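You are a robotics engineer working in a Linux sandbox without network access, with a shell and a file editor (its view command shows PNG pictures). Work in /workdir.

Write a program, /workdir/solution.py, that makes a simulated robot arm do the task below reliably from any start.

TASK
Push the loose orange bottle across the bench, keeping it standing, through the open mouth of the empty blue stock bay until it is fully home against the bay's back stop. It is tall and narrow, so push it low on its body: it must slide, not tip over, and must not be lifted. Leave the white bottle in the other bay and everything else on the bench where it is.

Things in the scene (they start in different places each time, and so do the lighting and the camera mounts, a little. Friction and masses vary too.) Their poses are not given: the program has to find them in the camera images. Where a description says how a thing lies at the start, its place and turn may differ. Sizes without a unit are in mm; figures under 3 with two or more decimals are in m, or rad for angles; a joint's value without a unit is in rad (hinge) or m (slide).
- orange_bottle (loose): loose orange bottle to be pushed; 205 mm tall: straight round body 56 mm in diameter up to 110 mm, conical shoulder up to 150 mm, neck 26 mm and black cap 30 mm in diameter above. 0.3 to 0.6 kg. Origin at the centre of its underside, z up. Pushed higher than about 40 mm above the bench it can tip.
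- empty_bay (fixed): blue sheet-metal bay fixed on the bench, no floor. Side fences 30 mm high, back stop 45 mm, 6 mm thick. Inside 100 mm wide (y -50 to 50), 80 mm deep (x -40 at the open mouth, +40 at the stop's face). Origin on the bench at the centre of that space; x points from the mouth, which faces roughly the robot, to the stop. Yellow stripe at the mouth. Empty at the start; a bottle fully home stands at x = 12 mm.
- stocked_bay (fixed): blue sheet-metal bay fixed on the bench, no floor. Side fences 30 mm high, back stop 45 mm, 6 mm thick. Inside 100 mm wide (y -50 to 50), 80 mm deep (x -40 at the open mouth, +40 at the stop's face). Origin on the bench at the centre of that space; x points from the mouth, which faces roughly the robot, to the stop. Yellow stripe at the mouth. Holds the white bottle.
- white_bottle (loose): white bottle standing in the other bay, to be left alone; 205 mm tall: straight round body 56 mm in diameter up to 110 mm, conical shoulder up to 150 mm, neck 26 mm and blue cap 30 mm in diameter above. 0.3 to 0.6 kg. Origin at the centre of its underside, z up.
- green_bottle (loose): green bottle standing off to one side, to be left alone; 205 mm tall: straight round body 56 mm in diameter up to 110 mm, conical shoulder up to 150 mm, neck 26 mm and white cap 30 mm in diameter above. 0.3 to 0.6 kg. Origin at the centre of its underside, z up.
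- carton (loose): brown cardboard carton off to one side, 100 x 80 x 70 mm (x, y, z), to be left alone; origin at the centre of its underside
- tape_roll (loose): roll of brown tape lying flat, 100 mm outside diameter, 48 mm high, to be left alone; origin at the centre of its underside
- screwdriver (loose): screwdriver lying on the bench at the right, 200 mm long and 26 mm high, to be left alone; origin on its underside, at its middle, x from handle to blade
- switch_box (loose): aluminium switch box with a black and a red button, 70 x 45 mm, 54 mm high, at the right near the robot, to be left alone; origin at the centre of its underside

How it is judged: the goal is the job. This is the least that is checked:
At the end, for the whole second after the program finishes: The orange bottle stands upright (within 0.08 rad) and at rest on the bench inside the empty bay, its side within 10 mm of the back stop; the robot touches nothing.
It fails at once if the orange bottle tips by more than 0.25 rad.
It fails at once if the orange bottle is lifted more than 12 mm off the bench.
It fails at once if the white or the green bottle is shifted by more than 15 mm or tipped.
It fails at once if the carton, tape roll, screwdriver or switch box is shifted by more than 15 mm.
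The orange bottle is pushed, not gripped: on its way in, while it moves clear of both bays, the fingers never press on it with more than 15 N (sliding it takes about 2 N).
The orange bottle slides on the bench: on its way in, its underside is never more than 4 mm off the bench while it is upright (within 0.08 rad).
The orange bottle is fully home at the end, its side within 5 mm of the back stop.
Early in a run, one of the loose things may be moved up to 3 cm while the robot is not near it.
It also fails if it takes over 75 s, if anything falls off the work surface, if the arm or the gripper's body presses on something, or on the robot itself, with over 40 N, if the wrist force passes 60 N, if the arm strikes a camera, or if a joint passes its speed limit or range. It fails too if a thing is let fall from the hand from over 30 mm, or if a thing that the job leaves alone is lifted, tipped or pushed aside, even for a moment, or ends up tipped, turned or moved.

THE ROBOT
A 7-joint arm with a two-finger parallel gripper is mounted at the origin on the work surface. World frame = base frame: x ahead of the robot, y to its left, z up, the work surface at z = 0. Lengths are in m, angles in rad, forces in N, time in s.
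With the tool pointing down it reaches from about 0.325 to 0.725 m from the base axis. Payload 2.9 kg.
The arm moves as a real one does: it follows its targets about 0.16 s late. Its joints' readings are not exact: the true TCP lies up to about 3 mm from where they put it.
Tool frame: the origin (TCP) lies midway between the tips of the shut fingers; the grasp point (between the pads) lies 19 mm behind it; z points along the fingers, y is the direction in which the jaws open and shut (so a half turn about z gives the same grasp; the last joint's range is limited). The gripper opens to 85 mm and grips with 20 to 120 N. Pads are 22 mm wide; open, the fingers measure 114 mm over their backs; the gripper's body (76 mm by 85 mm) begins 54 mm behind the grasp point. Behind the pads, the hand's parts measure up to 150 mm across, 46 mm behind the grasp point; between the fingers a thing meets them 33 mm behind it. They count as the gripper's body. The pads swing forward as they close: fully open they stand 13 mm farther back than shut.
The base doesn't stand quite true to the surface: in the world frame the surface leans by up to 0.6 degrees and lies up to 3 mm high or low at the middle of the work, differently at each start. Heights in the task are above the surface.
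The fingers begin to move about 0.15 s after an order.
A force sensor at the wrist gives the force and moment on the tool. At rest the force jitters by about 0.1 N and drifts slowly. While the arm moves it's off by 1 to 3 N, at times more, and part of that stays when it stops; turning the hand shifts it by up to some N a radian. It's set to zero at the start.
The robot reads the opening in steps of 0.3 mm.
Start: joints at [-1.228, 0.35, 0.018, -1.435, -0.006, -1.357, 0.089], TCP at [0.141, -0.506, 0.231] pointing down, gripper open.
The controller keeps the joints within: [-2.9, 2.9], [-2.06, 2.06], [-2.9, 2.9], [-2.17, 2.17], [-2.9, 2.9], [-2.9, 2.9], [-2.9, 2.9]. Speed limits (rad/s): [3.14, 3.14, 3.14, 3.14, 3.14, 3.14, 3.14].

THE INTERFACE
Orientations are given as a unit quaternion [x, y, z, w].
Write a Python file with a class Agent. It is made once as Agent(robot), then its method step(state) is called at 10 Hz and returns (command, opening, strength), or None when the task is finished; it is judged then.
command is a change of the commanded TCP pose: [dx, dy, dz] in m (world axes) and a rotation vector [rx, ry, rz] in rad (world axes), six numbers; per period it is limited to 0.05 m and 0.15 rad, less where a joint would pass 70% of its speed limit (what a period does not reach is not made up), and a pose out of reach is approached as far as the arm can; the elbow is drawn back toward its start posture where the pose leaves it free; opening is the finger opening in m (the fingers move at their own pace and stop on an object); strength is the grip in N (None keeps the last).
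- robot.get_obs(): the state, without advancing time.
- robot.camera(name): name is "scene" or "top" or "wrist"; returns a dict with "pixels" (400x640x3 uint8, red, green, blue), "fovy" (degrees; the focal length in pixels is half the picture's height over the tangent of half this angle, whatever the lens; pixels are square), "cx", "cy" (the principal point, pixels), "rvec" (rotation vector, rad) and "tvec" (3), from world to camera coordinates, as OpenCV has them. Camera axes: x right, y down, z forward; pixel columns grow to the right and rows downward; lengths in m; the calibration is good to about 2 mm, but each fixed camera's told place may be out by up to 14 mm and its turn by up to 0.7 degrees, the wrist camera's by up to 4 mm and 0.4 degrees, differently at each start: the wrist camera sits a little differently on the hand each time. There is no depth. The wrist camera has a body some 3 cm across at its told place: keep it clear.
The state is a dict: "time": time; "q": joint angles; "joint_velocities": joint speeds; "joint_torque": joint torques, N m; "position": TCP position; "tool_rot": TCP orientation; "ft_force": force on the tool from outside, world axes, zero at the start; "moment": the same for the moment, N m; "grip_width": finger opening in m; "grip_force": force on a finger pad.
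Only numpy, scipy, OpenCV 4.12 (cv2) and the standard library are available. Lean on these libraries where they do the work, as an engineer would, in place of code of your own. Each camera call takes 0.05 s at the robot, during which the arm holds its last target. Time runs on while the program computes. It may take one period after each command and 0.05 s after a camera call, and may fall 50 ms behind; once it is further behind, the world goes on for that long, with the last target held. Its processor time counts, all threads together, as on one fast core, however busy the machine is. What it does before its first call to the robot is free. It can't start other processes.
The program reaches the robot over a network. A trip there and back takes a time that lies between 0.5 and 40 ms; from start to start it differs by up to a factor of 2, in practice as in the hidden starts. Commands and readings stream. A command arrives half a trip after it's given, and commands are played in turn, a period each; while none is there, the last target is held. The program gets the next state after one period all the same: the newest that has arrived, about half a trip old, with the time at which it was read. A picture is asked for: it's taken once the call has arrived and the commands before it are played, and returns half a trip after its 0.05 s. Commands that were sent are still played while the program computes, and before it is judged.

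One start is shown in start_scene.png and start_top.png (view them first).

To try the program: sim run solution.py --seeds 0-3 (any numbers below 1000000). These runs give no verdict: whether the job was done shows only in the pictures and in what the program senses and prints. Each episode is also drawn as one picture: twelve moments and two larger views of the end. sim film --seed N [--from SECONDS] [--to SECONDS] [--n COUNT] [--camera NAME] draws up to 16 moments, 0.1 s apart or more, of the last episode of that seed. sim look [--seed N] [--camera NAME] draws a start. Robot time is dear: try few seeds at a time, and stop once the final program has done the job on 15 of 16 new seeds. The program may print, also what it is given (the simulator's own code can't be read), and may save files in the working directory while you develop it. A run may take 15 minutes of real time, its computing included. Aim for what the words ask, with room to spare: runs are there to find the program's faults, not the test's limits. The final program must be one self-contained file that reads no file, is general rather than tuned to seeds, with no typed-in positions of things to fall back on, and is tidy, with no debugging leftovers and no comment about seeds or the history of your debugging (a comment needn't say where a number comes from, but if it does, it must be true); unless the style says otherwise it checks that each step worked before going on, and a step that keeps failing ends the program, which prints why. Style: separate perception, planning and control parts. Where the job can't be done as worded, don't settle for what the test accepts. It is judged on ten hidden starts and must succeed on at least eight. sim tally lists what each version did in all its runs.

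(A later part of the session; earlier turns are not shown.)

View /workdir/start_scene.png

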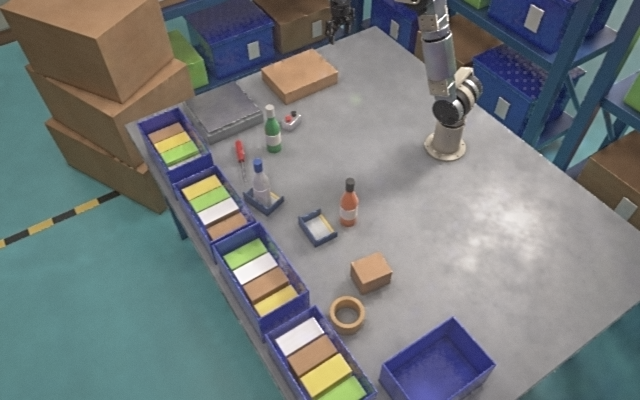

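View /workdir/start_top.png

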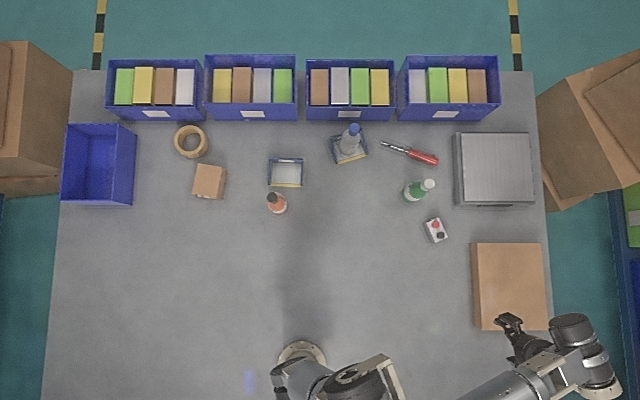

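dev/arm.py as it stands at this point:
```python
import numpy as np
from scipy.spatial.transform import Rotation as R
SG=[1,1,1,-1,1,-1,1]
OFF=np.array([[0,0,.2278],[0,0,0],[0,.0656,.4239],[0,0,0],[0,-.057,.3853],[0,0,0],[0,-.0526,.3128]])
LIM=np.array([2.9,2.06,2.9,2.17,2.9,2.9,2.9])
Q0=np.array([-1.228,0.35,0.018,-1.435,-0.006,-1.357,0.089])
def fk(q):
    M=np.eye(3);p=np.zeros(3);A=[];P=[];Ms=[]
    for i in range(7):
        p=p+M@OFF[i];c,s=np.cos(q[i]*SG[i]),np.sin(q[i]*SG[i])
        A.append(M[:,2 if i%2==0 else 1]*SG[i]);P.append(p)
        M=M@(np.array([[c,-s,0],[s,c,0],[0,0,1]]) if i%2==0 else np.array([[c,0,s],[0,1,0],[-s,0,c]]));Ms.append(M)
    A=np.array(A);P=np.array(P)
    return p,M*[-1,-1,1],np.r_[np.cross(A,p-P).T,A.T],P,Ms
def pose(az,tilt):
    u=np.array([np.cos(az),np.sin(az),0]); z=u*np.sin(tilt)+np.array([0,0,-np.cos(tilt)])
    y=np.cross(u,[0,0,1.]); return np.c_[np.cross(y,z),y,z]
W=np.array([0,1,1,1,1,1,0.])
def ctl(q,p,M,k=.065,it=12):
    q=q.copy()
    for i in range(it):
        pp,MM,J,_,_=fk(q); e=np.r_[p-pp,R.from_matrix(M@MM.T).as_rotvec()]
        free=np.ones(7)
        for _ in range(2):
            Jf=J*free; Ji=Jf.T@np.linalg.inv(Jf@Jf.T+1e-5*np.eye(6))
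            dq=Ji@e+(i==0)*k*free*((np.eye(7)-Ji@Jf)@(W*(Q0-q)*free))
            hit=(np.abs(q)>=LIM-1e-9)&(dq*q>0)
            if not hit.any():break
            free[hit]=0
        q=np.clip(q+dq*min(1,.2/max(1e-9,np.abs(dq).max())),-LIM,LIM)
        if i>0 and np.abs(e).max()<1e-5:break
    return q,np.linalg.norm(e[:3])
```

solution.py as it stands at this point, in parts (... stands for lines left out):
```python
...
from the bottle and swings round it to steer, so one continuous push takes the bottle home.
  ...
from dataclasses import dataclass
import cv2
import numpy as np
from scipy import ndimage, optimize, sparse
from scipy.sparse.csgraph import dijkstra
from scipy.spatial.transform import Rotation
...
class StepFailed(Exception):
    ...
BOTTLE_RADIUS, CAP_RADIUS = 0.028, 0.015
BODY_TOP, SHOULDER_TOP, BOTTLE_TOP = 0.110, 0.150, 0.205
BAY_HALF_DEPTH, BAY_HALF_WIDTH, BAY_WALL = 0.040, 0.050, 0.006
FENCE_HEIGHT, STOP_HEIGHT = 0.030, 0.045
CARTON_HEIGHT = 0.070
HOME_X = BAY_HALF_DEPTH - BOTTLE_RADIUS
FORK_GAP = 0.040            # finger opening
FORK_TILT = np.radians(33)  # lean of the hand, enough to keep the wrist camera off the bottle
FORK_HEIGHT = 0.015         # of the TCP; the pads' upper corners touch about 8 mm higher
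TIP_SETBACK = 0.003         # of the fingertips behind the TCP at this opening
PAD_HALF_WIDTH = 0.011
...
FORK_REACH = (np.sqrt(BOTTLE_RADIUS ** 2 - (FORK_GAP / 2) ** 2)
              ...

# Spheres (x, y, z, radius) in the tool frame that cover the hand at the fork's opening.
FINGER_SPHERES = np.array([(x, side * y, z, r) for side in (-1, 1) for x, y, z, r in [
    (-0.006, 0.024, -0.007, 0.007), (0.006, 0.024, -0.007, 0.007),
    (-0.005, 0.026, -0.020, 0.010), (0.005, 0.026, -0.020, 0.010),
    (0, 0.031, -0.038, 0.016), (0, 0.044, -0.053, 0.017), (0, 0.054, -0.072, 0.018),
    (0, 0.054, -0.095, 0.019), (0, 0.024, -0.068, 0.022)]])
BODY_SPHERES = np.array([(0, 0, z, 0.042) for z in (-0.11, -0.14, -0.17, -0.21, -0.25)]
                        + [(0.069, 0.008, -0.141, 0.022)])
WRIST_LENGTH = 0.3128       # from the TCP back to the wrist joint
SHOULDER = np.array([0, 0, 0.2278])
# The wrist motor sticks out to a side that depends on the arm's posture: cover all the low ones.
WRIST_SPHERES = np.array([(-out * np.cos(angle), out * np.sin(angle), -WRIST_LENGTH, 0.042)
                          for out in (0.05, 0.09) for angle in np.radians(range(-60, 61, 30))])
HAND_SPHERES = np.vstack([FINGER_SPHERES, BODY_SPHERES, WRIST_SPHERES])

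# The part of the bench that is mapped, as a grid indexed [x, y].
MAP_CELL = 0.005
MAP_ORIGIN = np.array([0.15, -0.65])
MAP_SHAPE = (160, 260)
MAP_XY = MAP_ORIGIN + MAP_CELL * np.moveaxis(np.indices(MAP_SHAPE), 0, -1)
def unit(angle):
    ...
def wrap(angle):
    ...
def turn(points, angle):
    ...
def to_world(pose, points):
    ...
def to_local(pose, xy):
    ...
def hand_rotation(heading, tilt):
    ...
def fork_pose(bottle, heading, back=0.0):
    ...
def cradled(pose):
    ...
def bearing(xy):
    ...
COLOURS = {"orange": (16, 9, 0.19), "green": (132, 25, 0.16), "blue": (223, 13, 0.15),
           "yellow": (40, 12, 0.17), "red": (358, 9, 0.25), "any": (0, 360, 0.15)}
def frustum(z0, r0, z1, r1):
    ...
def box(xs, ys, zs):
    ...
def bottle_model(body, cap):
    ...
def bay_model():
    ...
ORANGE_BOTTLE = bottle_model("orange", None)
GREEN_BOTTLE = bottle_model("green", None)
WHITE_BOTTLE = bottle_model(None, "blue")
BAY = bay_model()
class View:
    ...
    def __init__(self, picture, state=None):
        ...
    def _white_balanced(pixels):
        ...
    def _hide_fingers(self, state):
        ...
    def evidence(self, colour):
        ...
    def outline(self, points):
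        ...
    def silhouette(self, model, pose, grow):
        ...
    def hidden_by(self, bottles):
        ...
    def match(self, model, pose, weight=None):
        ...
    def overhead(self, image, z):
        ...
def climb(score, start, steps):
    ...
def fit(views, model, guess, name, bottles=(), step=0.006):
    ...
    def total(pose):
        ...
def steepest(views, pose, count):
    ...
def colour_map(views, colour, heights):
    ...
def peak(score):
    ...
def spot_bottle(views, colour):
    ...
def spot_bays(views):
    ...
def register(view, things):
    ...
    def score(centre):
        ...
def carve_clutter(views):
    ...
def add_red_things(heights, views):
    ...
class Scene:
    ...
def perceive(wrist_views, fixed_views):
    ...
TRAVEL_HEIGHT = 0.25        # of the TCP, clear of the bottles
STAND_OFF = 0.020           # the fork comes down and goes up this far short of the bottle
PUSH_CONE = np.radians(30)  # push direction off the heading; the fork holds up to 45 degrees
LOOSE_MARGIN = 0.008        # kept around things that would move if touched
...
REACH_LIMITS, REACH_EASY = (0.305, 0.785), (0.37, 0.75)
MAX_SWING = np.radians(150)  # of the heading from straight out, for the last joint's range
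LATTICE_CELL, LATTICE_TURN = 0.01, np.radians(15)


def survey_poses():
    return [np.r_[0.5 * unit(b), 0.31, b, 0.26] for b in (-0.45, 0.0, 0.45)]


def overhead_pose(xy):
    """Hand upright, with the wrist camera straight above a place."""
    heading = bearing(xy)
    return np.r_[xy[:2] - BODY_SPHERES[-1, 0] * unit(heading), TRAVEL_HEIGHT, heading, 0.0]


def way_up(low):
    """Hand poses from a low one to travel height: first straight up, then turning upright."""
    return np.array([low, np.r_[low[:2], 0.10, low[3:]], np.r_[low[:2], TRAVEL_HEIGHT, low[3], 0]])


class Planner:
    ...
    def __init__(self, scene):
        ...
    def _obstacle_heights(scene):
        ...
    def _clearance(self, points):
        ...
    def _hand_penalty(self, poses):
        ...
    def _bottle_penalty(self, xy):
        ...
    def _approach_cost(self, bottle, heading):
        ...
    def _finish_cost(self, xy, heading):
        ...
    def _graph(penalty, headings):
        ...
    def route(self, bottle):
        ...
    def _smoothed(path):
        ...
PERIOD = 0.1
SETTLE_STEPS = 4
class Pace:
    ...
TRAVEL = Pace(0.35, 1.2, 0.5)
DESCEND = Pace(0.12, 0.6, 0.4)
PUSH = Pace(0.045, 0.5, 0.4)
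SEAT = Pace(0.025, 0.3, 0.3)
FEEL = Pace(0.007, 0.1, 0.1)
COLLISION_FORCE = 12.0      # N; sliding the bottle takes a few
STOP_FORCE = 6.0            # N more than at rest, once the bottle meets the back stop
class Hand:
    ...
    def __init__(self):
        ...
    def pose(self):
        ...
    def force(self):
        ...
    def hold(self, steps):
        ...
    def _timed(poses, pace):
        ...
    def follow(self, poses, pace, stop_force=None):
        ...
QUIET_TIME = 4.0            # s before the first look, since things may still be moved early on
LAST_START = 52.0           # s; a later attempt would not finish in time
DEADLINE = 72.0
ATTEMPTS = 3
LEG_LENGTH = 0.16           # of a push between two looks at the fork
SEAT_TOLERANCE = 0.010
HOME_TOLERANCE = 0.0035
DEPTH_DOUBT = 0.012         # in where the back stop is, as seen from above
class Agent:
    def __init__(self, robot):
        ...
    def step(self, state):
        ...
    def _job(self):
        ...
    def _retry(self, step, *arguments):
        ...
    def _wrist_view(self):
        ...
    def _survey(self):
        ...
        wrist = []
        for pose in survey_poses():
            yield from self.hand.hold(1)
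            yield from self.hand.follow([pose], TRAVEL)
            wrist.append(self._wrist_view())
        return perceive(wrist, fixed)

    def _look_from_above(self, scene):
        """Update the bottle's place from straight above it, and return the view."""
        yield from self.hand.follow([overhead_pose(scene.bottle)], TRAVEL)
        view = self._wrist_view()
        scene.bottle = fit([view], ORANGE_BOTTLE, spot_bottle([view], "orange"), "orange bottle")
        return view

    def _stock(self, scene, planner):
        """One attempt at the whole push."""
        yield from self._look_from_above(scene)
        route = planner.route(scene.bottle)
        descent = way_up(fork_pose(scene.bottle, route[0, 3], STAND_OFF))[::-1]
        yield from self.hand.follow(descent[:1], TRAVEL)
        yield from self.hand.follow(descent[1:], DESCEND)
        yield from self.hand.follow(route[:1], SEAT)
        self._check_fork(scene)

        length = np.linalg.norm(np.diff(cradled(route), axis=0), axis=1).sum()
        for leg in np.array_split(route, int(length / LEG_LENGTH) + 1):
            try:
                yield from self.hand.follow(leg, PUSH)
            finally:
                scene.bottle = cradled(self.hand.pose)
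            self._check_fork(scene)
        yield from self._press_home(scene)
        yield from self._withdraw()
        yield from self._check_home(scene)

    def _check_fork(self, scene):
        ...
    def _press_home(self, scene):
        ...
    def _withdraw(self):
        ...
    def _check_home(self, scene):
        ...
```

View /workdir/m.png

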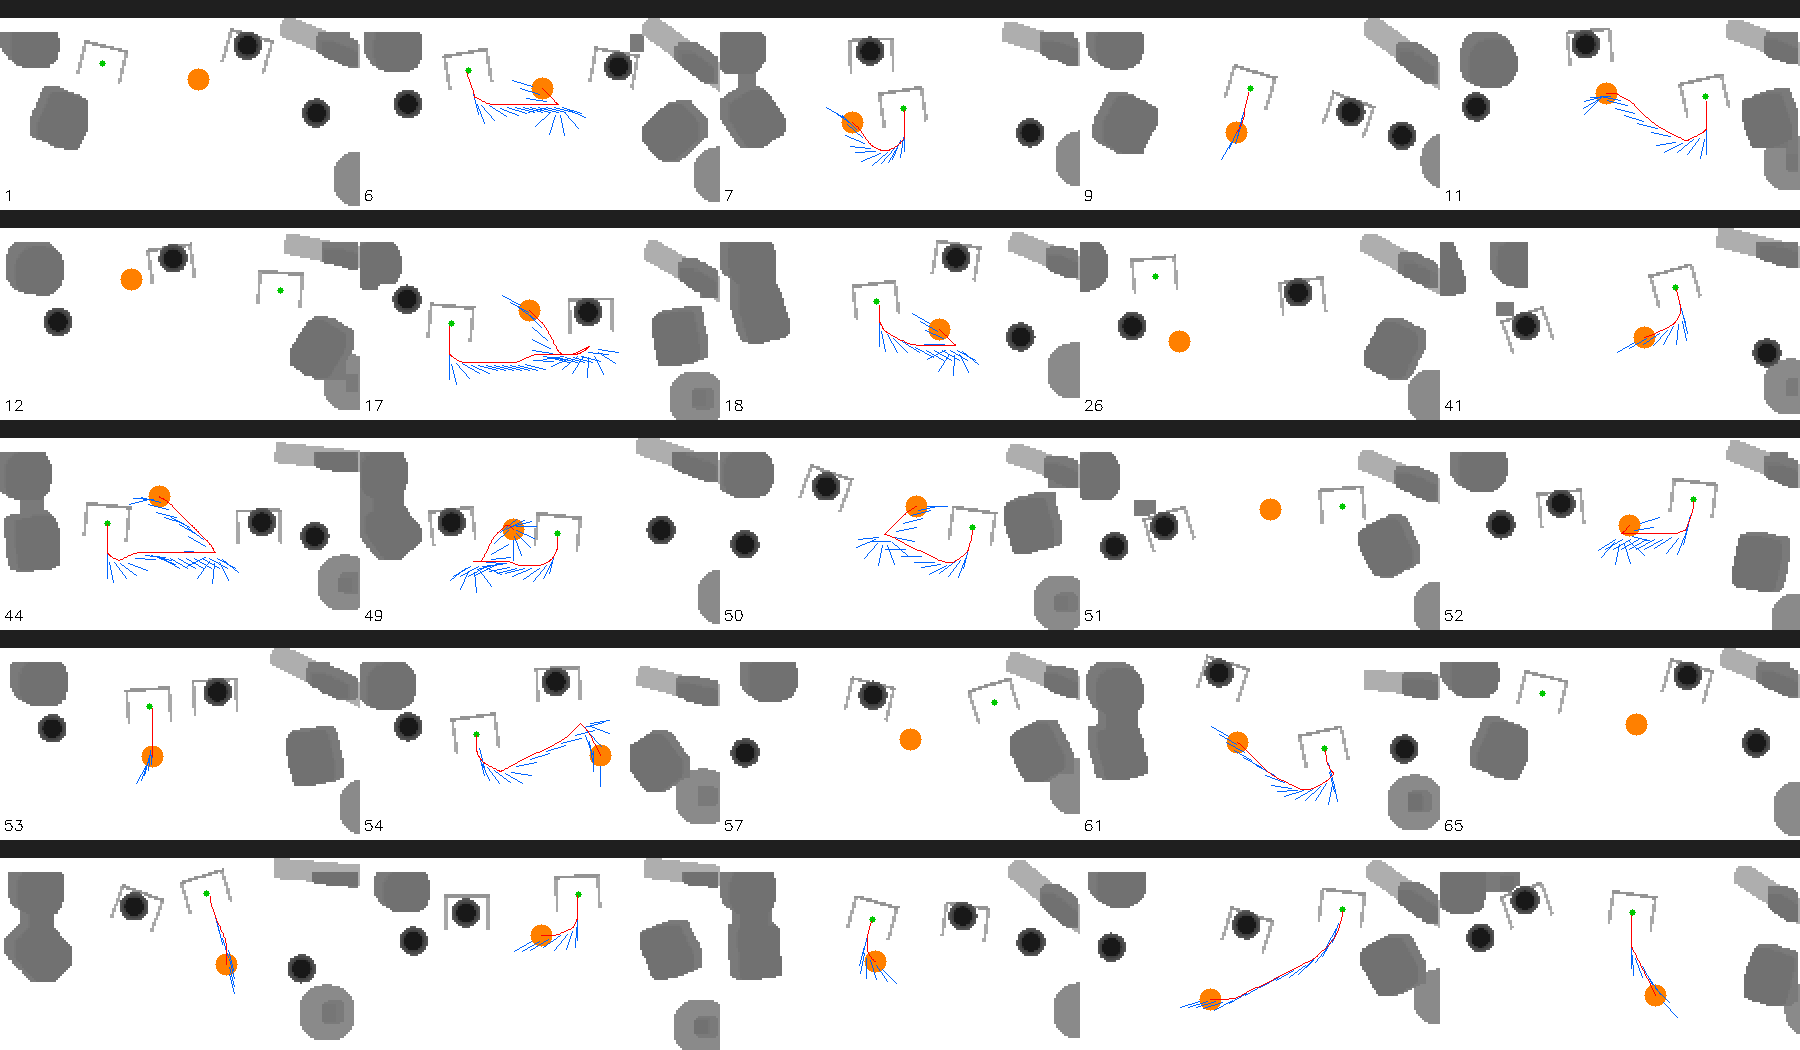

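```bash
cd /workdir; cat > dev/mk.sh <<'E'
cat solution.py > dev/logged.py; cat >> dev/logged.py <<'F'

import pickle, time as _t
_Agent=Agent; _LOG=dict(states=[],pics=[],events=[])
class _Robot:
    def __init__(s,r): s.r=r
    def camera(s,n):
        p=s.r.camera(n); _LOG['pics'].append((n,p,_LOG['states'][-1])); return p
_fit=fit
def fit(views,model,guess,name,*a,**k):
    try: p=_fit(views,model,guess,name,*a,**k)
    except StepFailed: print('  fit failed',name,guess); raise
    if len(views)==1 or 'bay' in name:
        m=np.sum([v.match(model,p) for v in views],0); print('  t=%.1f'%_LOG['states'][-1]['time'],name,p.round(4),'moved',((p-guess)*1000).round(1),'match %.2f'%(m[0]/m[1]))
    return p
_route=Planner.route
def route(s,b):
    _LOG['scene']=s.scene.__dict__.copy(); r=_route(s,b); _LOG['route']=r; print('  route %.2f m, heading %.0f..%.0f'%(np.linalg.norm(np.diff(cradled(r),axis=0),axis=1).sum(),np.degrees(r[0,3]),np.degrees(r[-1,3]))); return r
Planner.route=route
class Agent(_Agent):
    def __init__(s,r): super().__init__(_Robot(r))
    def step(s,st):
        _LOG['states'].append(dict(st)); c=super().step(st); _LOG['states'][-1]['cmd']=c
        if c is None:
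            f='/workdir/dev/data/r_%d.pkl'%(_t.time_ns()//10**8%10**7); pickle.dump(_LOG,open(f,'wb')); print('  log',f)
        return c
F
E
sh dev/mk.sh; sim run dev/logged.py --seeds 3
```

```text
seed 3: ran (17.97 s, 2.29 s of it while the program computed)
  peaks (forces smoothed over 0.04 s; joint_speed as a share of its limit): {'wrist_N': 2.6, 'joint_speed': 0.16}
  printed:
      t=10.2 empty bay [ 0.6699 -0.0918  0.0365] moved [ -5.1  -1.8 -43.5] match 0.58
      t=10.2 stocked bay [ 0.6137  0.1859 -0.0026] moved [ -1.3   0.9 -82.6] match 0.07
      fit failed orange bottle [ 0.6  -0.01]
    Trying again: the orange bottle was not recognised in the pictures.
      fit failed orange bottle [ 0.605 -0.02 ]
    Trying again: the orange bottle was not recognised in the pictures.
      fit failed orange bottle [ 0.605 -0.015]
    Stopped: the orange bottle was not recognised in the pictures.
      log /workdir/dev/data/r_2201148.pkl
seed 3 drawn, picture: /workdir/pics/film_8_3.png
1 run
```

```bash
cd /workdir; cat > dev/show.py <<'E'
import sys,pickle;sys.path[:0]=['dev','.']
from solution import *
np.set_printoptions(precision=4,suppress=True,linewidth=170)
def draw(v,pix,things):
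    im=pix.copy();im[v.visible<.5,2]=160
    e=v.evidence('orange')>0; im[e&~ndimage.binary_erosion(e)]=(255,0,0)
    for m,p in things:
        for c,s in m:
            o=v.outline(to_world(p,s))
            if o is not None: cv2.polylines(im,[np.int32(o*16)],True,(0,255,255),1,cv2.LINE_AA,4)
    return im
if __name__=='__main__':
    L=pickle.load(open(sys.argv[1],'rb'));out=[]
    for n,p,st in L['pics']:
        if n!='wrist':continue
        v=View(p,st);h=Hand();h.state=st;th=[]
        if 'scene' in L: th+=[(BAY,L['scene']['bay'])]
        try: th.append((ORANGE_BOTTLE,fit([v],ORANGE_BOTTLE,cradled(h.pose) if h.pose[2]<.05 else spot_bottle([v],'orange'),'')))
        except StepFailed:pass
        out.append(draw(v,p['pixels'],th))
    out=out[int(sys.argv[2]):][:9];out+=[out[0]*0]*(-len(out)%3)
    cv2.imwrite('m.png',np.vstack([np.hstack(out[i:i+3]) for i in range(0,len(out),3)])[...,::-1])
E
python3 dev/show.py dev/data/r_2201148.pkl 1
```

View /workdir/m.png

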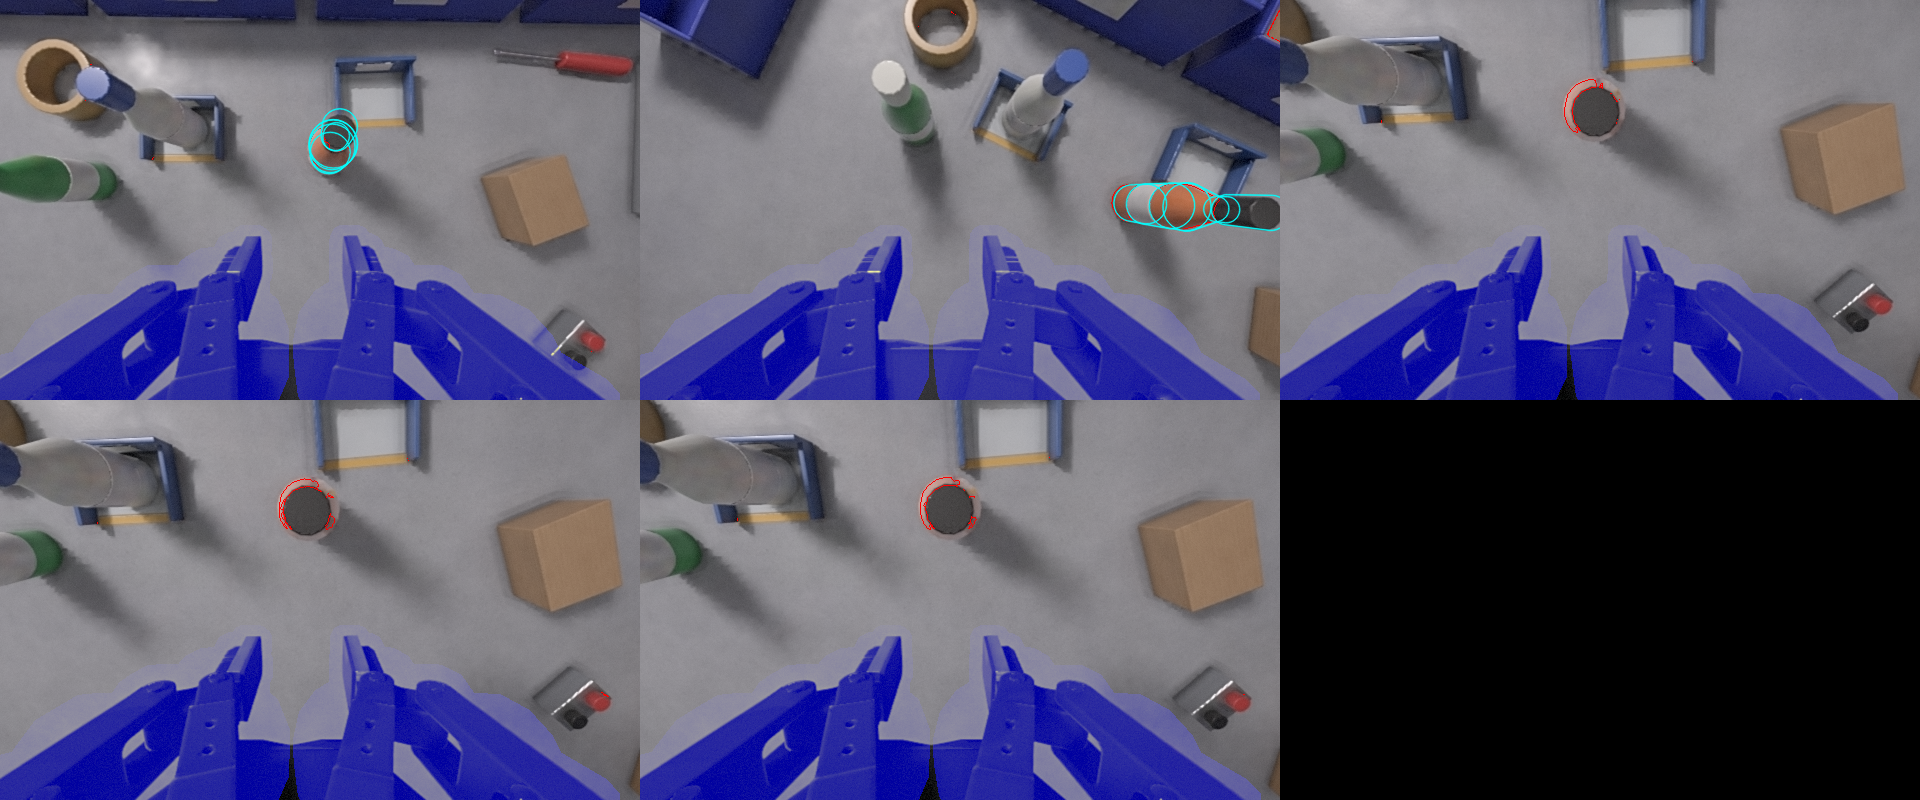

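```bash
cd /workdir; python3 - <<'E'
s=open('solution.py').read()
a=s.index("def overhead_pose");b=s.index("def way_up")
s=s[:a]+'''def inspection_pose(scene):
    """Hand upright with the wrist camera above and beside the bottle, away from the others.
    From straight above, glare hides the bottle's colour."""
    heading = bearing(scene.bottle)
    sides = [scene.bottle + side * unit(heading + np.pi / 2) for side in (-0.13, 0.13)]
    camera = max(sides, key=lambda xy: np.linalg.norm(scene.other_bottles - xy, axis=1).min())
    return np.r_[camera - (CAMERA_SPHERE[0] + 0.01) * unit(heading), TRAVEL_HEIGHT, heading, 0]


'''+s[b:]
s=s.replace('''BODY_SPHERES = np.array([(0, 0, z, 0.042) for z in (-0.11, -0.14, -0.17, -0.21, -0.25)]
                        + [(0.069, 0.008, -0.141, 0.022)])''','''BODY_SPHERES = np.array([(0, 0, z, 0.042) for z in (-0.11, -0.14, -0.17, -0.21, -0.25)])
CAMERA_SPHERE = np.array([0.069, 0.008, -0.141, 0.022])''').replace("BODY_SPHERES, WRIST_SPHERES","BODY_SPHERES, CAMERA_SPHERE, WRIST_SPHERES")
s=s.replace("overhead_pose(scene.bottle)","inspection_pose(scene)").replace("_look_from_above","_inspect").replace("Update the bottle's place from straight above it, and return the view.","Update the bottle's place from a close look, and return the view.")
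s=s.replace("np.r_[low[:2], 0.10, low[3:]]","np.r_[low[:2], 0.06, low[3:]]")
open('solution.py','w').write(s)
E
sh dev/mk.sh; sim run dev/logged.py --seeds 3
```

```text
seed 3: ran (63.76 s, 2.88 s of it while the program computed)
  peaks (forces smoothed over 0.04 s; joint_speed as a share of its limit): {'wrist_N': 25.7, 'joint_speed': 0.42}
  printed:
      t=10.2 empty bay [ 0.6699 -0.0918  0.0365] moved [ -5.1  -1.8 -43.5] match 0.58
      t=10.2 stocked bay [ 0.6137  0.1859 -0.0026] moved [ -1.3   0.9 -82.6] match 0.07
      t=14.9 orange bottle [ 0.5852 -0.0251] moved [ 0.2 -0.1] match 0.74
      route 0.14 m, heading -60..0
      t=21.5 bottle in the fork [ 0.5823 -0.03  ] moved [-2.4 -3.8] match 0.90
      t=26.6 bottle in the fork [ 0.6639 -0.0957] moved [-1.1 -1.3] match 0.87
    Trying again: the hand met an unexpected force of 14 N.
      t=36.2 orange bottle [ 0.6836 -0.086 ] moved [-1.4 -1. ] match 0.72
      route 0.00 m, heading 0..0
      t=41.9 bottle in the fork [ 0.6829 -0.0952] moved [ 0.4 -4.1] match 0.88
      t=42.9 bottle in the fork [ 0.6834 -0.093 ] moved [ 1.5 -6.1] match 0.88
    Trying again: the hand met an unexpected force of 16 N.
      t=49.9 orange bottle [ 0.6838 -0.0833] moved [-1.2 -3.3] match 0.70
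      route 0.00 m, heading 15..15
      t=55.7 bottle in the fork [ 0.6836 -0.0899] moved [ 0.5 -2.5] match 0.84
      t=56.5 bottle in the fork [ 0.6842 -0.085 ] moved [ 0.5 -1.8] match 0.85
    Stopped: the hand met an unexpected force of 12 N.
      log /workdir/dev/data/r_2202474.pkl
seed 3 drawn, picture: /workdir/pics/film_9_3.png
1 run
```

```bash
cd /workdir; python3 dev/show.py dev/data/r_2202474.pkl 3; cat > dev/tr.py <<'E'
from show import *
L=pickle.load(open(sys.argv[1],'rb'));h=Hand()
for st in L['states'][::int(sys.argv[4]) if len(sys.argv)>4 else 1]:
    if float(sys.argv[2])<=st['time']<=float(sys.argv[3]):
        h.state=st;print('%.2f'%st['time'],h.pose,st['ft_force'].round(1),round(st['grip_width'],4),round(st['grip_force'],1),None if st['cmd'] is None else (st['cmd'][0][:3]*1000).round(1))
E
python3 dev/tr.py dev/data/r_2202474.pkl 20.4 26.8 3;python3 dev/tr.py dev/data/r_2202474.pkl 28 32
```

View /workdir/m.png

```text
20.46 [ 0.5622  0.0129  0.0145 -1.0424  0.5771] [-0.3  0.1  0.2] 0.0401 0.0 [ 1.2 -1.9 -0.1]
20.76 [ 0.5656  0.0076  0.0143 -1.0433  0.5759] [-0.6 -0.4  0.3] 0.0401 0.0 [ 1.2 -1.9 -0.1]
21.06 [ 0.5698  0.0005  0.0145 -1.0475  0.5753] [-0.4 -0.   0.1] 0.0401 0.0 [0. 0. 0.]
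21.36 [ 0.5711 -0.003   0.0145 -1.0507  0.575 ] [-0.4  0.1  0.5] 0.0401 0.0 [0. 0. 0.]
21.74 [ 0.5713 -0.001   0.0146 -1.0467  0.5753] [-0.  -0.2  0.6] 0.0401 0.0 [ 0.  -3.8  0. ]
22.04 [ 0.5737 -0.001   0.0156 -1.0397  0.5759] [-0.9  0.4 -0.8] 0.0401 0.5 [-0.  -4.4  0. ]
22.34 [ 0.5726 -0.0154  0.0145 -1.0305  0.5752] [-0.8  2.7  3. ] 0.0401 1.0 [-0.  -4.4  0. ]
22.64 [ 0.5713 -0.032   0.0135 -1.0334  0.576 ] [0.  1.9 3.1] 0.0401 1.2 [-0.4 -3.9  0. ]
22.94 [ 0.5701 -0.0447  0.0141 -0.9889  0.5755] [-0.   0.8  0.1] 0.0401 0.7 [-0.  -2.5  0. ]
23.24 [ 0.5696 -0.0536  0.0142 -0.8823  0.5754] [-0.6  1.2 -0.7] 0.0401 0.7 [ 0.8 -2.4  0. ]
23.54 [ 0.5712 -0.061   0.0143 -0.7666  0.5751] [-0.9  0.8 -0.1] 0.0401 0.8 [ 1.4 -2.3  0. ]
23.84 [ 0.5747 -0.068   0.0144 -0.6524  0.5746] [-1.5  1.5  1. ] 0.0401 1.0 [ 1.8 -2.2  0. ]
24.14 [ 0.5789 -0.0775  0.0153 -0.523   0.5755] [-1.   0.8 -0.9] 0.0401 0.5 [ 1.4 -1.9  0. ]
24.44 [ 0.5829 -0.0848  0.0152 -0.4114  0.5738] [-1.6  0.2  0.9] 0.0401 0.7 [ 0.7 -1.6  0. ]
24.74 [ 0.5855 -0.09    0.0146 -0.2904  0.5718] [-1.4  0.4  1.8] 0.0401 0.8 [ 0.9 -1.4  0. ]
25.04 [ 0.5875 -0.0947  0.0137 -0.1619  0.5695] [-1.7  0.9  2.7] 0.0401 1.0 [ 3.  -0.9  0. ]
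25.34 [ 0.5943 -0.1003  0.0136 -0.0427  0.5719] [-1.4  0.9  2.1] 0.0401 0.9 [ 4.4 -0.1  0. ]
25.64 [ 0.603  -0.1028  0.0135 -0.0047  0.5683] [-1.2  0.  -1.2] 0.0401 0.7 [ 4.4 -0.   0. ]
25.94 [ 0.6205 -0.099   0.0161 -0.009   0.5754] [-1.1 -0.9 -1. ] 0.0401 0.7 [3.8 0.  0. ]
26.24 [ 0.6348 -0.0945  0.0157  0.0007  0.5773] [-2.4  0.1  2.4] 0.0401 1.0 [0. 0. 0.]
26.54 [ 0.6378 -0.0945  0.0153  0.0014  0.5765] [-2.5 -0.1  3.3] 0.0401 1.3 [0. 0. 0.]
28.02 [ 0.6458 -0.0924  0.015   0.0041  0.576 ] [-2.9 -0.5  3.5] 0.0401 1.5 [ 0.7  0.  -0. ]
28.12 [ 0.6465 -0.0924  0.0149  0.0041  0.576 ] [-2.8 -0.6  3.5] 0.0401 1.5 [ 0.7  0.  -0. ]
28.23 [ 0.6472 -0.0923  0.015   0.0041  0.5761] [-2.8 -0.6  3.5] 0.0401 1.5 [ 0.7  0.  -0. ]
28.32 [ 0.6479 -0.0923  0.015   0.0041  0.5761] [-2.7 -0.4  3.9] 0.0401 1.5 [ 0.7  0.  -0. ]
28.43 [ 0.6487 -0.0923  0.015   0.0041  0.5761] [-2.5 -0.3  4. ] 0.0401 1.5 [ 0.7  0.  -0. ]
28.52 [ 0.6493 -0.0922  0.0149  0.0041  0.576 ] [-2.6 -0.2  3.6] 0.0401 1.5 [ 0.7  0.  -0. ]
28.62 [ 0.65   -0.0921  0.0149  0.0041  0.576 ] [-2.5 -0.3  3.7] 0.0401 1.5 [ 0.7  0.  -0. ]
28.73 [ 0.6507 -0.0921  0.0149  0.0042  0.5761] [-2.7 -0.2  3.9] 0.0401 1.5 [ 0.7  0.  -0. ]
28.82 [ 0.6515 -0.092   0.015   0.0042  0.5761] [-2.7 -0.   3.8] 0.0401 1.5 [ 0.7  0.  -0. ]
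28.93 [ 0.6521 -0.0919  0.0148  0.0042  0.5758] [-2.7 -0.4  3.6] 0.0401 1.5 [ 0.7  0.  -0. ]
29.02 [ 0.6528 -0.0917  0.0149  0.0043  0.5761] [-2.4 -0.3  3.6] 0.0401 1.5 [ 0.7  0.  -0. ]
29.12 [ 0.6535 -0.0916  0.0148  0.0043  0.5759] [-2.7 -0.4  3.8] 0.0401 1.5 [ 0.7  0.  -0. ]
29.23 [ 0.6543 -0.0916  0.0149  0.0044  0.576 ] [-2.7 -0.3  3.6] 0.0401 1.5 [ 0.7  0.  -0. ]
29.32 [ 0.655  -0.0914  0.0149  0.0044  0.5761] [-2.8 -0.4  4. ] 0.0401 1.5 [ 0.7  0.  -0. ]
29.43 [ 0.6557 -0.0913  0.0149  0.0046  0.5761] [-2.7 -0.1  4. ] 0.0401 1.5 [ 0.7  0.  -0. ]
29.52 [ 0.6563 -0.0914  0.0148  0.0046  0.5759] [-2.6  0.1  3.7] 0.0401 1.5 [ 0.7  0.  -0. ]
29.62 [ 0.657  -0.0914  0.0148  0.0046  0.5759] [-2.5  0.3  3.7] 0.0401 1.5 [ 0.7  0.  -0. ]
29.73 [ 0.6576 -0.0915  0.0148  0.0046  0.5758] [-2.6  0.5  3.9] 0.0401 1.5 [ 0.7  0.  -0. ]
29.82 [ 0.6581 -0.0916  0.0148  0.0049  0.5753] [-4.6  0.7  5.5] 0.0401 2.3 [ 0.7  0.  -0. ]
29.93 [ 0.6582 -0.0916  0.0146  0.0062  0.5742] [-6.9  0.9  7.8] 0.0401 3.4 [0. 0. 0.]
30.02 [ 0.6584 -0.0917  0.0144  0.0078  0.5731] [-9.8  1.4 10. ] 0.0401 4.5 [-0.6 -0.   0. ]
30.12 [ 0.6584 -0.0917  0.0144  0.0081  0.5725] [-11.1   1.3  11.1] 0.0401 5.0 [-1.7 -0.   0. ]
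30.23 [ 0.6584 -0.0917  0.0143  0.009   0.5728] [-9.3  1.   9.7] 0.0401 4.6 [-2.2 -0.   0.1]
30.32 [ 0.6583 -0.0916  0.0143  0.0094  0.5734] [-6.4  0.5  8.5] 0.0401 3.7 [-2.2 -0.   0.1]
30.43 [ 0.6581 -0.0916  0.014   0.0095  0.5737] [-3.  -0.2  5.6] 0.0401 2.3 [-2.2 -0.   0.1]
30.52 [ 0.6573 -0.0915  0.0133  0.009   0.5739] [ 0.3 -0.6  1. ] 0.0401 0.1 [0. 0. 0.]
30.62 [ 0.6535 -0.0907  0.0112  0.0075  0.5701] [-0.5 -0.2  0.3] 0.0401 0.0 [-0.6 -0.   0.1]
30.73 [ 0.6522 -0.0908  0.0124  0.007   0.5725] [-0.3 -0.1  0.8] 0.0401 0.0 [-1.7 -0.   0.3]
30.82 [ 0.6514 -0.0917  0.0136  0.0055  0.5745] [-0.3  0.1  0.9] 0.0401 0.0 [-2.2 -0.   0.4]
30.93 [ 0.6502 -0.0922  0.0145  0.0046  0.576 ] [-0.1 -0.1  0.7] 0.0401 0.0 [-2.2 -0.   0.4]
31.02 [ 0.6485 -0.0923  0.0152  0.0042  0.5772] [-0.2  0.1  0.6] 0.0401 0.0 [-2.2 -0.   0.4]
31.12 [ 0.6465 -0.0921  0.0159  0.0044  0.5781] [-0.3 -0.1  0.5] 0.0401 0.0 [-2.2 -0.   0.4]
31.23 [ 0.6444 -0.0917  0.0164  0.005   0.579 ] [-0.2 -0.1  0.5] 0.0401 0.0 [-2.2 -0.   0.4]
31.32 [ 0.6422 -0.0913  0.0169  0.0059  0.5796] [-0.1 -0.3  0.4] 0.0401 0.0 [-2.2 -0.   0.4]
31.43 [ 0.64   -0.091   0.0173  0.0064  0.5803] [-0.2 -0.1  0.5] 0.0401 0.0 [-2.2 -0.   0.4]
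31.52 [ 0.6378 -0.091   0.0178  0.0069  0.581 ] [-0.2  0.6  0.2] 0.0401 0.0 [-1.7 -0.   0.3]
31.62 [ 0.6355 -0.0913  0.0182  0.0068  0.5815] [-0.3  0.   0.4] 0.0401 0.0 [-0.6 -0.   0.1]
31.73 [ 0.6335 -0.0915  0.0186  0.0063  0.5821] [-0.  -0.1  0.6] 0.0401 0.0 [0. 0. 0.]
31.82 [ 0.6322 -0.092   0.0188  0.0052  0.5825] [-0.4 -0.3  0.3] 0.0401 0.0 [0. 0. 0.]
31.93 [ 0.6316 -0.0923  0.0189  0.0044  0.5828] [-0.3 -0.1  0.2] 0.0401 0.0 [0. 0. 0.]
```

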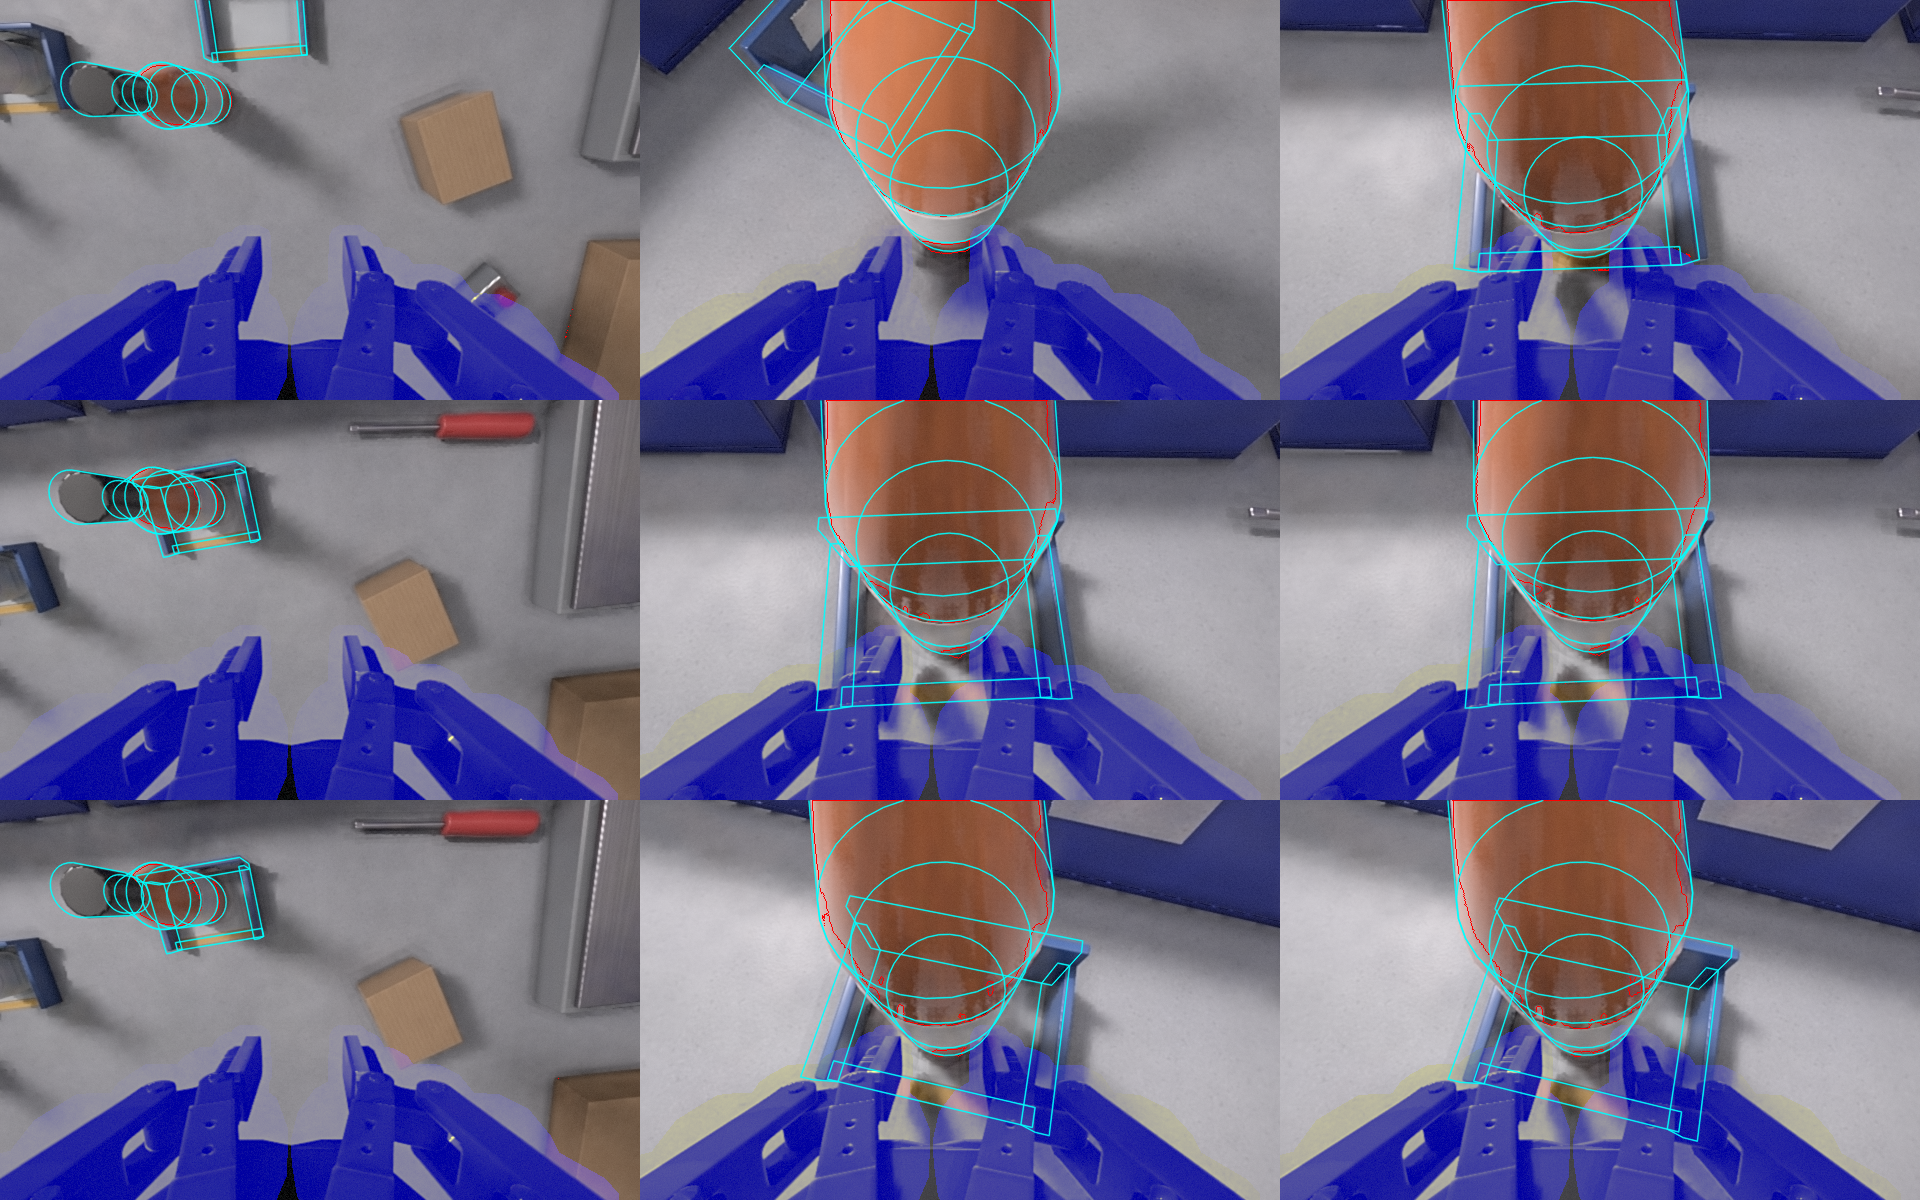

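```bash
cd /workdir; cat > dev/hs.py <<'E'
import sys;sys.path[:0]=['dev','.']
from solution import *
import arm
np.set_printoptions(precision=2,suppress=True,linewidth=200)
rels=np.arange(-165,166,15);print('    ',*['%9d'%r for r in rels])
for rho in (.40,.45,.5,.55,.6,.65,.7):
    o=[];o2=[]
    for rel in rels:
        low=fork_pose(np.array([rho,0]),np.radians(rel));W=way_up(low)[::-1]
        d=np.linalg.norm(low[:3]-WRIST_LENGTH*hand_rotation(*low[3:]).as_matrix()[:,2]-SHOULDER)
        if not .305<d<.80:o.append(' '*9);o2.append(' '*9);continue
        q=np.array([0,.3,0,-1.5,0,-1.3,0]);P=Hand._timed(np.vstack([[.5,0,.25,0,0],W[0]]),TRAVEL);P=np.vstack([P,Hand._timed(W,DESCEND)]+[low]*5);A=[];em=0
        for k,p in enumerate(np.vstack([P]+[low]*60)):
            q,e=arm.ctl(q,p[:3],hand_rotation(*p[3:]).as_matrix());_,M,_,J,Ms=arm.fk(q);h=M.T@Ms[5][:,1];A.append(np.degrees(np.arctan2(h[1],h[0])));em=max(em,e)
        o.append('%4d/%4d'%(A[len(P)-1],A[-1]));o2.append('%5.2f %3.0f'%(q[6],em*1000))
    print('%.2f'%rho,*o);print('    ',*o2)
E
OMP_NUM_THREADS=1 python3 dev/hs.py
```

```text
          -165      -150      -135      -120      -105       -90       -75       -60       -45       -30       -15         0        15        30        45        60        75        90       105       120       135       150       165
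0.40  103/ 103  103/ 103  110/ 110  117/ 117  123/ 124  127/ 130  130/ 134  170/ 170                                                                         37/  35   40/  39   44/  43   49/  47   54/  53   60/  60   67/  67   75/  75
      2.90   0  2.90   0  2.79   0  2.66   0  2.54   0  2.44   0  2.36   0  1.74   0                                                                       -2.20   0 -2.25   0 -2.32   0 -2.41   0 -2.50   0 -2.62   0 -2.75   0 -2.89   0
0.45  103/ 103  103/ 103  112/ 111  120/ 120  127/ 127  132/ 134  136/ 139  142/ 147 -167/-167                                                     25/  25   29/  29   34/  33   38/  37   43/  43   50/  49   57/  56   64/  64   73/  73
      2.90   0  2.90   0  2.76   0  2.61   0  2.48   0  2.37   0  2.27   0  2.14   0  1.35   0                                                   -2.02   0 -2.08   0 -2.15   0 -2.23   0 -2.32   0 -2.43   0 -2.56   0 -2.70   0 -2.86   0
0.50  103/ 103  104/ 103  114/ 113  123/ 122  130/ 130  137/ 138  143/ 144  147/ 152  156/ 179 -146/-140  -81/ -81   -1/  -1   10/  10   11/  12   17/  17   22/  22   27/  27   33/  32   38/  38   45/  45   53/  53   62/  62   71/  72
      2.90   0  2.90   0  2.73   0  2.57   0  2.43   0  2.30   0  2.18   0  2.05   0  1.58   0  0.89   0 -0.16   0 -1.55   0 -1.76   0 -1.79   0 -1.88   0 -1.96   0 -2.05   0 -2.14   0 -2.24   0 -2.36   0 -2.50   0 -2.66   0 -2.83   0
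0.55  103/ 103  105/ 105  116/ 115  125/ 124  134/ 133  141/ 141  148/ 149  155/ 158  165/-179 -170/-144 -132/-111  -74/ -74  -29/ -29   -1/   0    8/   9   15/  15   21/  21   27/  27   34/  34   41/  41   50/  50   59/  59   70/  70
      2.90   0  2.88   0  2.70   0  2.53   0  2.38   0  2.24   0  2.11   0  1.95   0  1.56   0  0.95   0  0.37   0 -0.28   0 -1.06   0 -1.57   0 -1.74   0 -1.85   0 -1.95   0 -2.05   0 -2.17   0 -2.30   0 -2.45   0 -2.62   0 -2.80   0
0.60  103/ 103  107/ 107  118/ 117  128/ 127  137/ 136  145/ 144  153/ 153  161/ 162  173/-178 -163/-145 -130/-113  -92/ -83  -47/ -49  -14/ -12    0/   1    8/   9   15/  15   22/  22   29/  29   37/  37   46/  47   57/  57   69/  69
      2.90   0  2.84   0  2.65   0  2.48   0  2.33   0  2.18   0  2.04   0  1.87   0  1.54   0  0.98   0  0.41   0 -0.11   0 -0.72   0 -1.35   0 -1.59   0 -1.73   0 -1.85   0 -1.97   0 -2.09   0 -2.23   0 -2.39   0 -2.57   0 -2.78   0
0.65                                131/ 131  140/ 139  148/ 148  157/ 156  166/ 166  179/-177 -158/-147 -128/-116  -93/ -85  -54/ -52  -24/ -22   -7/  -6    2/   2   10/  10   17/  18   25/  25   33/  34                              
                                    2.42   0  2.27   0  2.12   0  1.98   0  1.81   0  1.52   0  1.01   0  0.45   0 -0.08   0 -0.65   0 -1.18   0 -1.46   0 -1.62   0 -1.76   0 -1.89   0 -2.02   0 -2.17   0                              
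0.70                                          144/ 144  152/ 152  160/ 160  170/ 170 -176/-175 -155/-149 -127/-118  -94/ -88  -59/ -56  -31/ -29  -14/ -13   -3/  -2    5/   5   13/  13   21/  21                                        
                                              2.20   0  2.06   0  1.91   0  1.74   0  1.49   0  1.04   0  0.50   0 -0.03   0 -0.58   0 -1.05   0 -1.34   0 -1.52   0 -1.67   0 -1.81   0 -1.95   0
```

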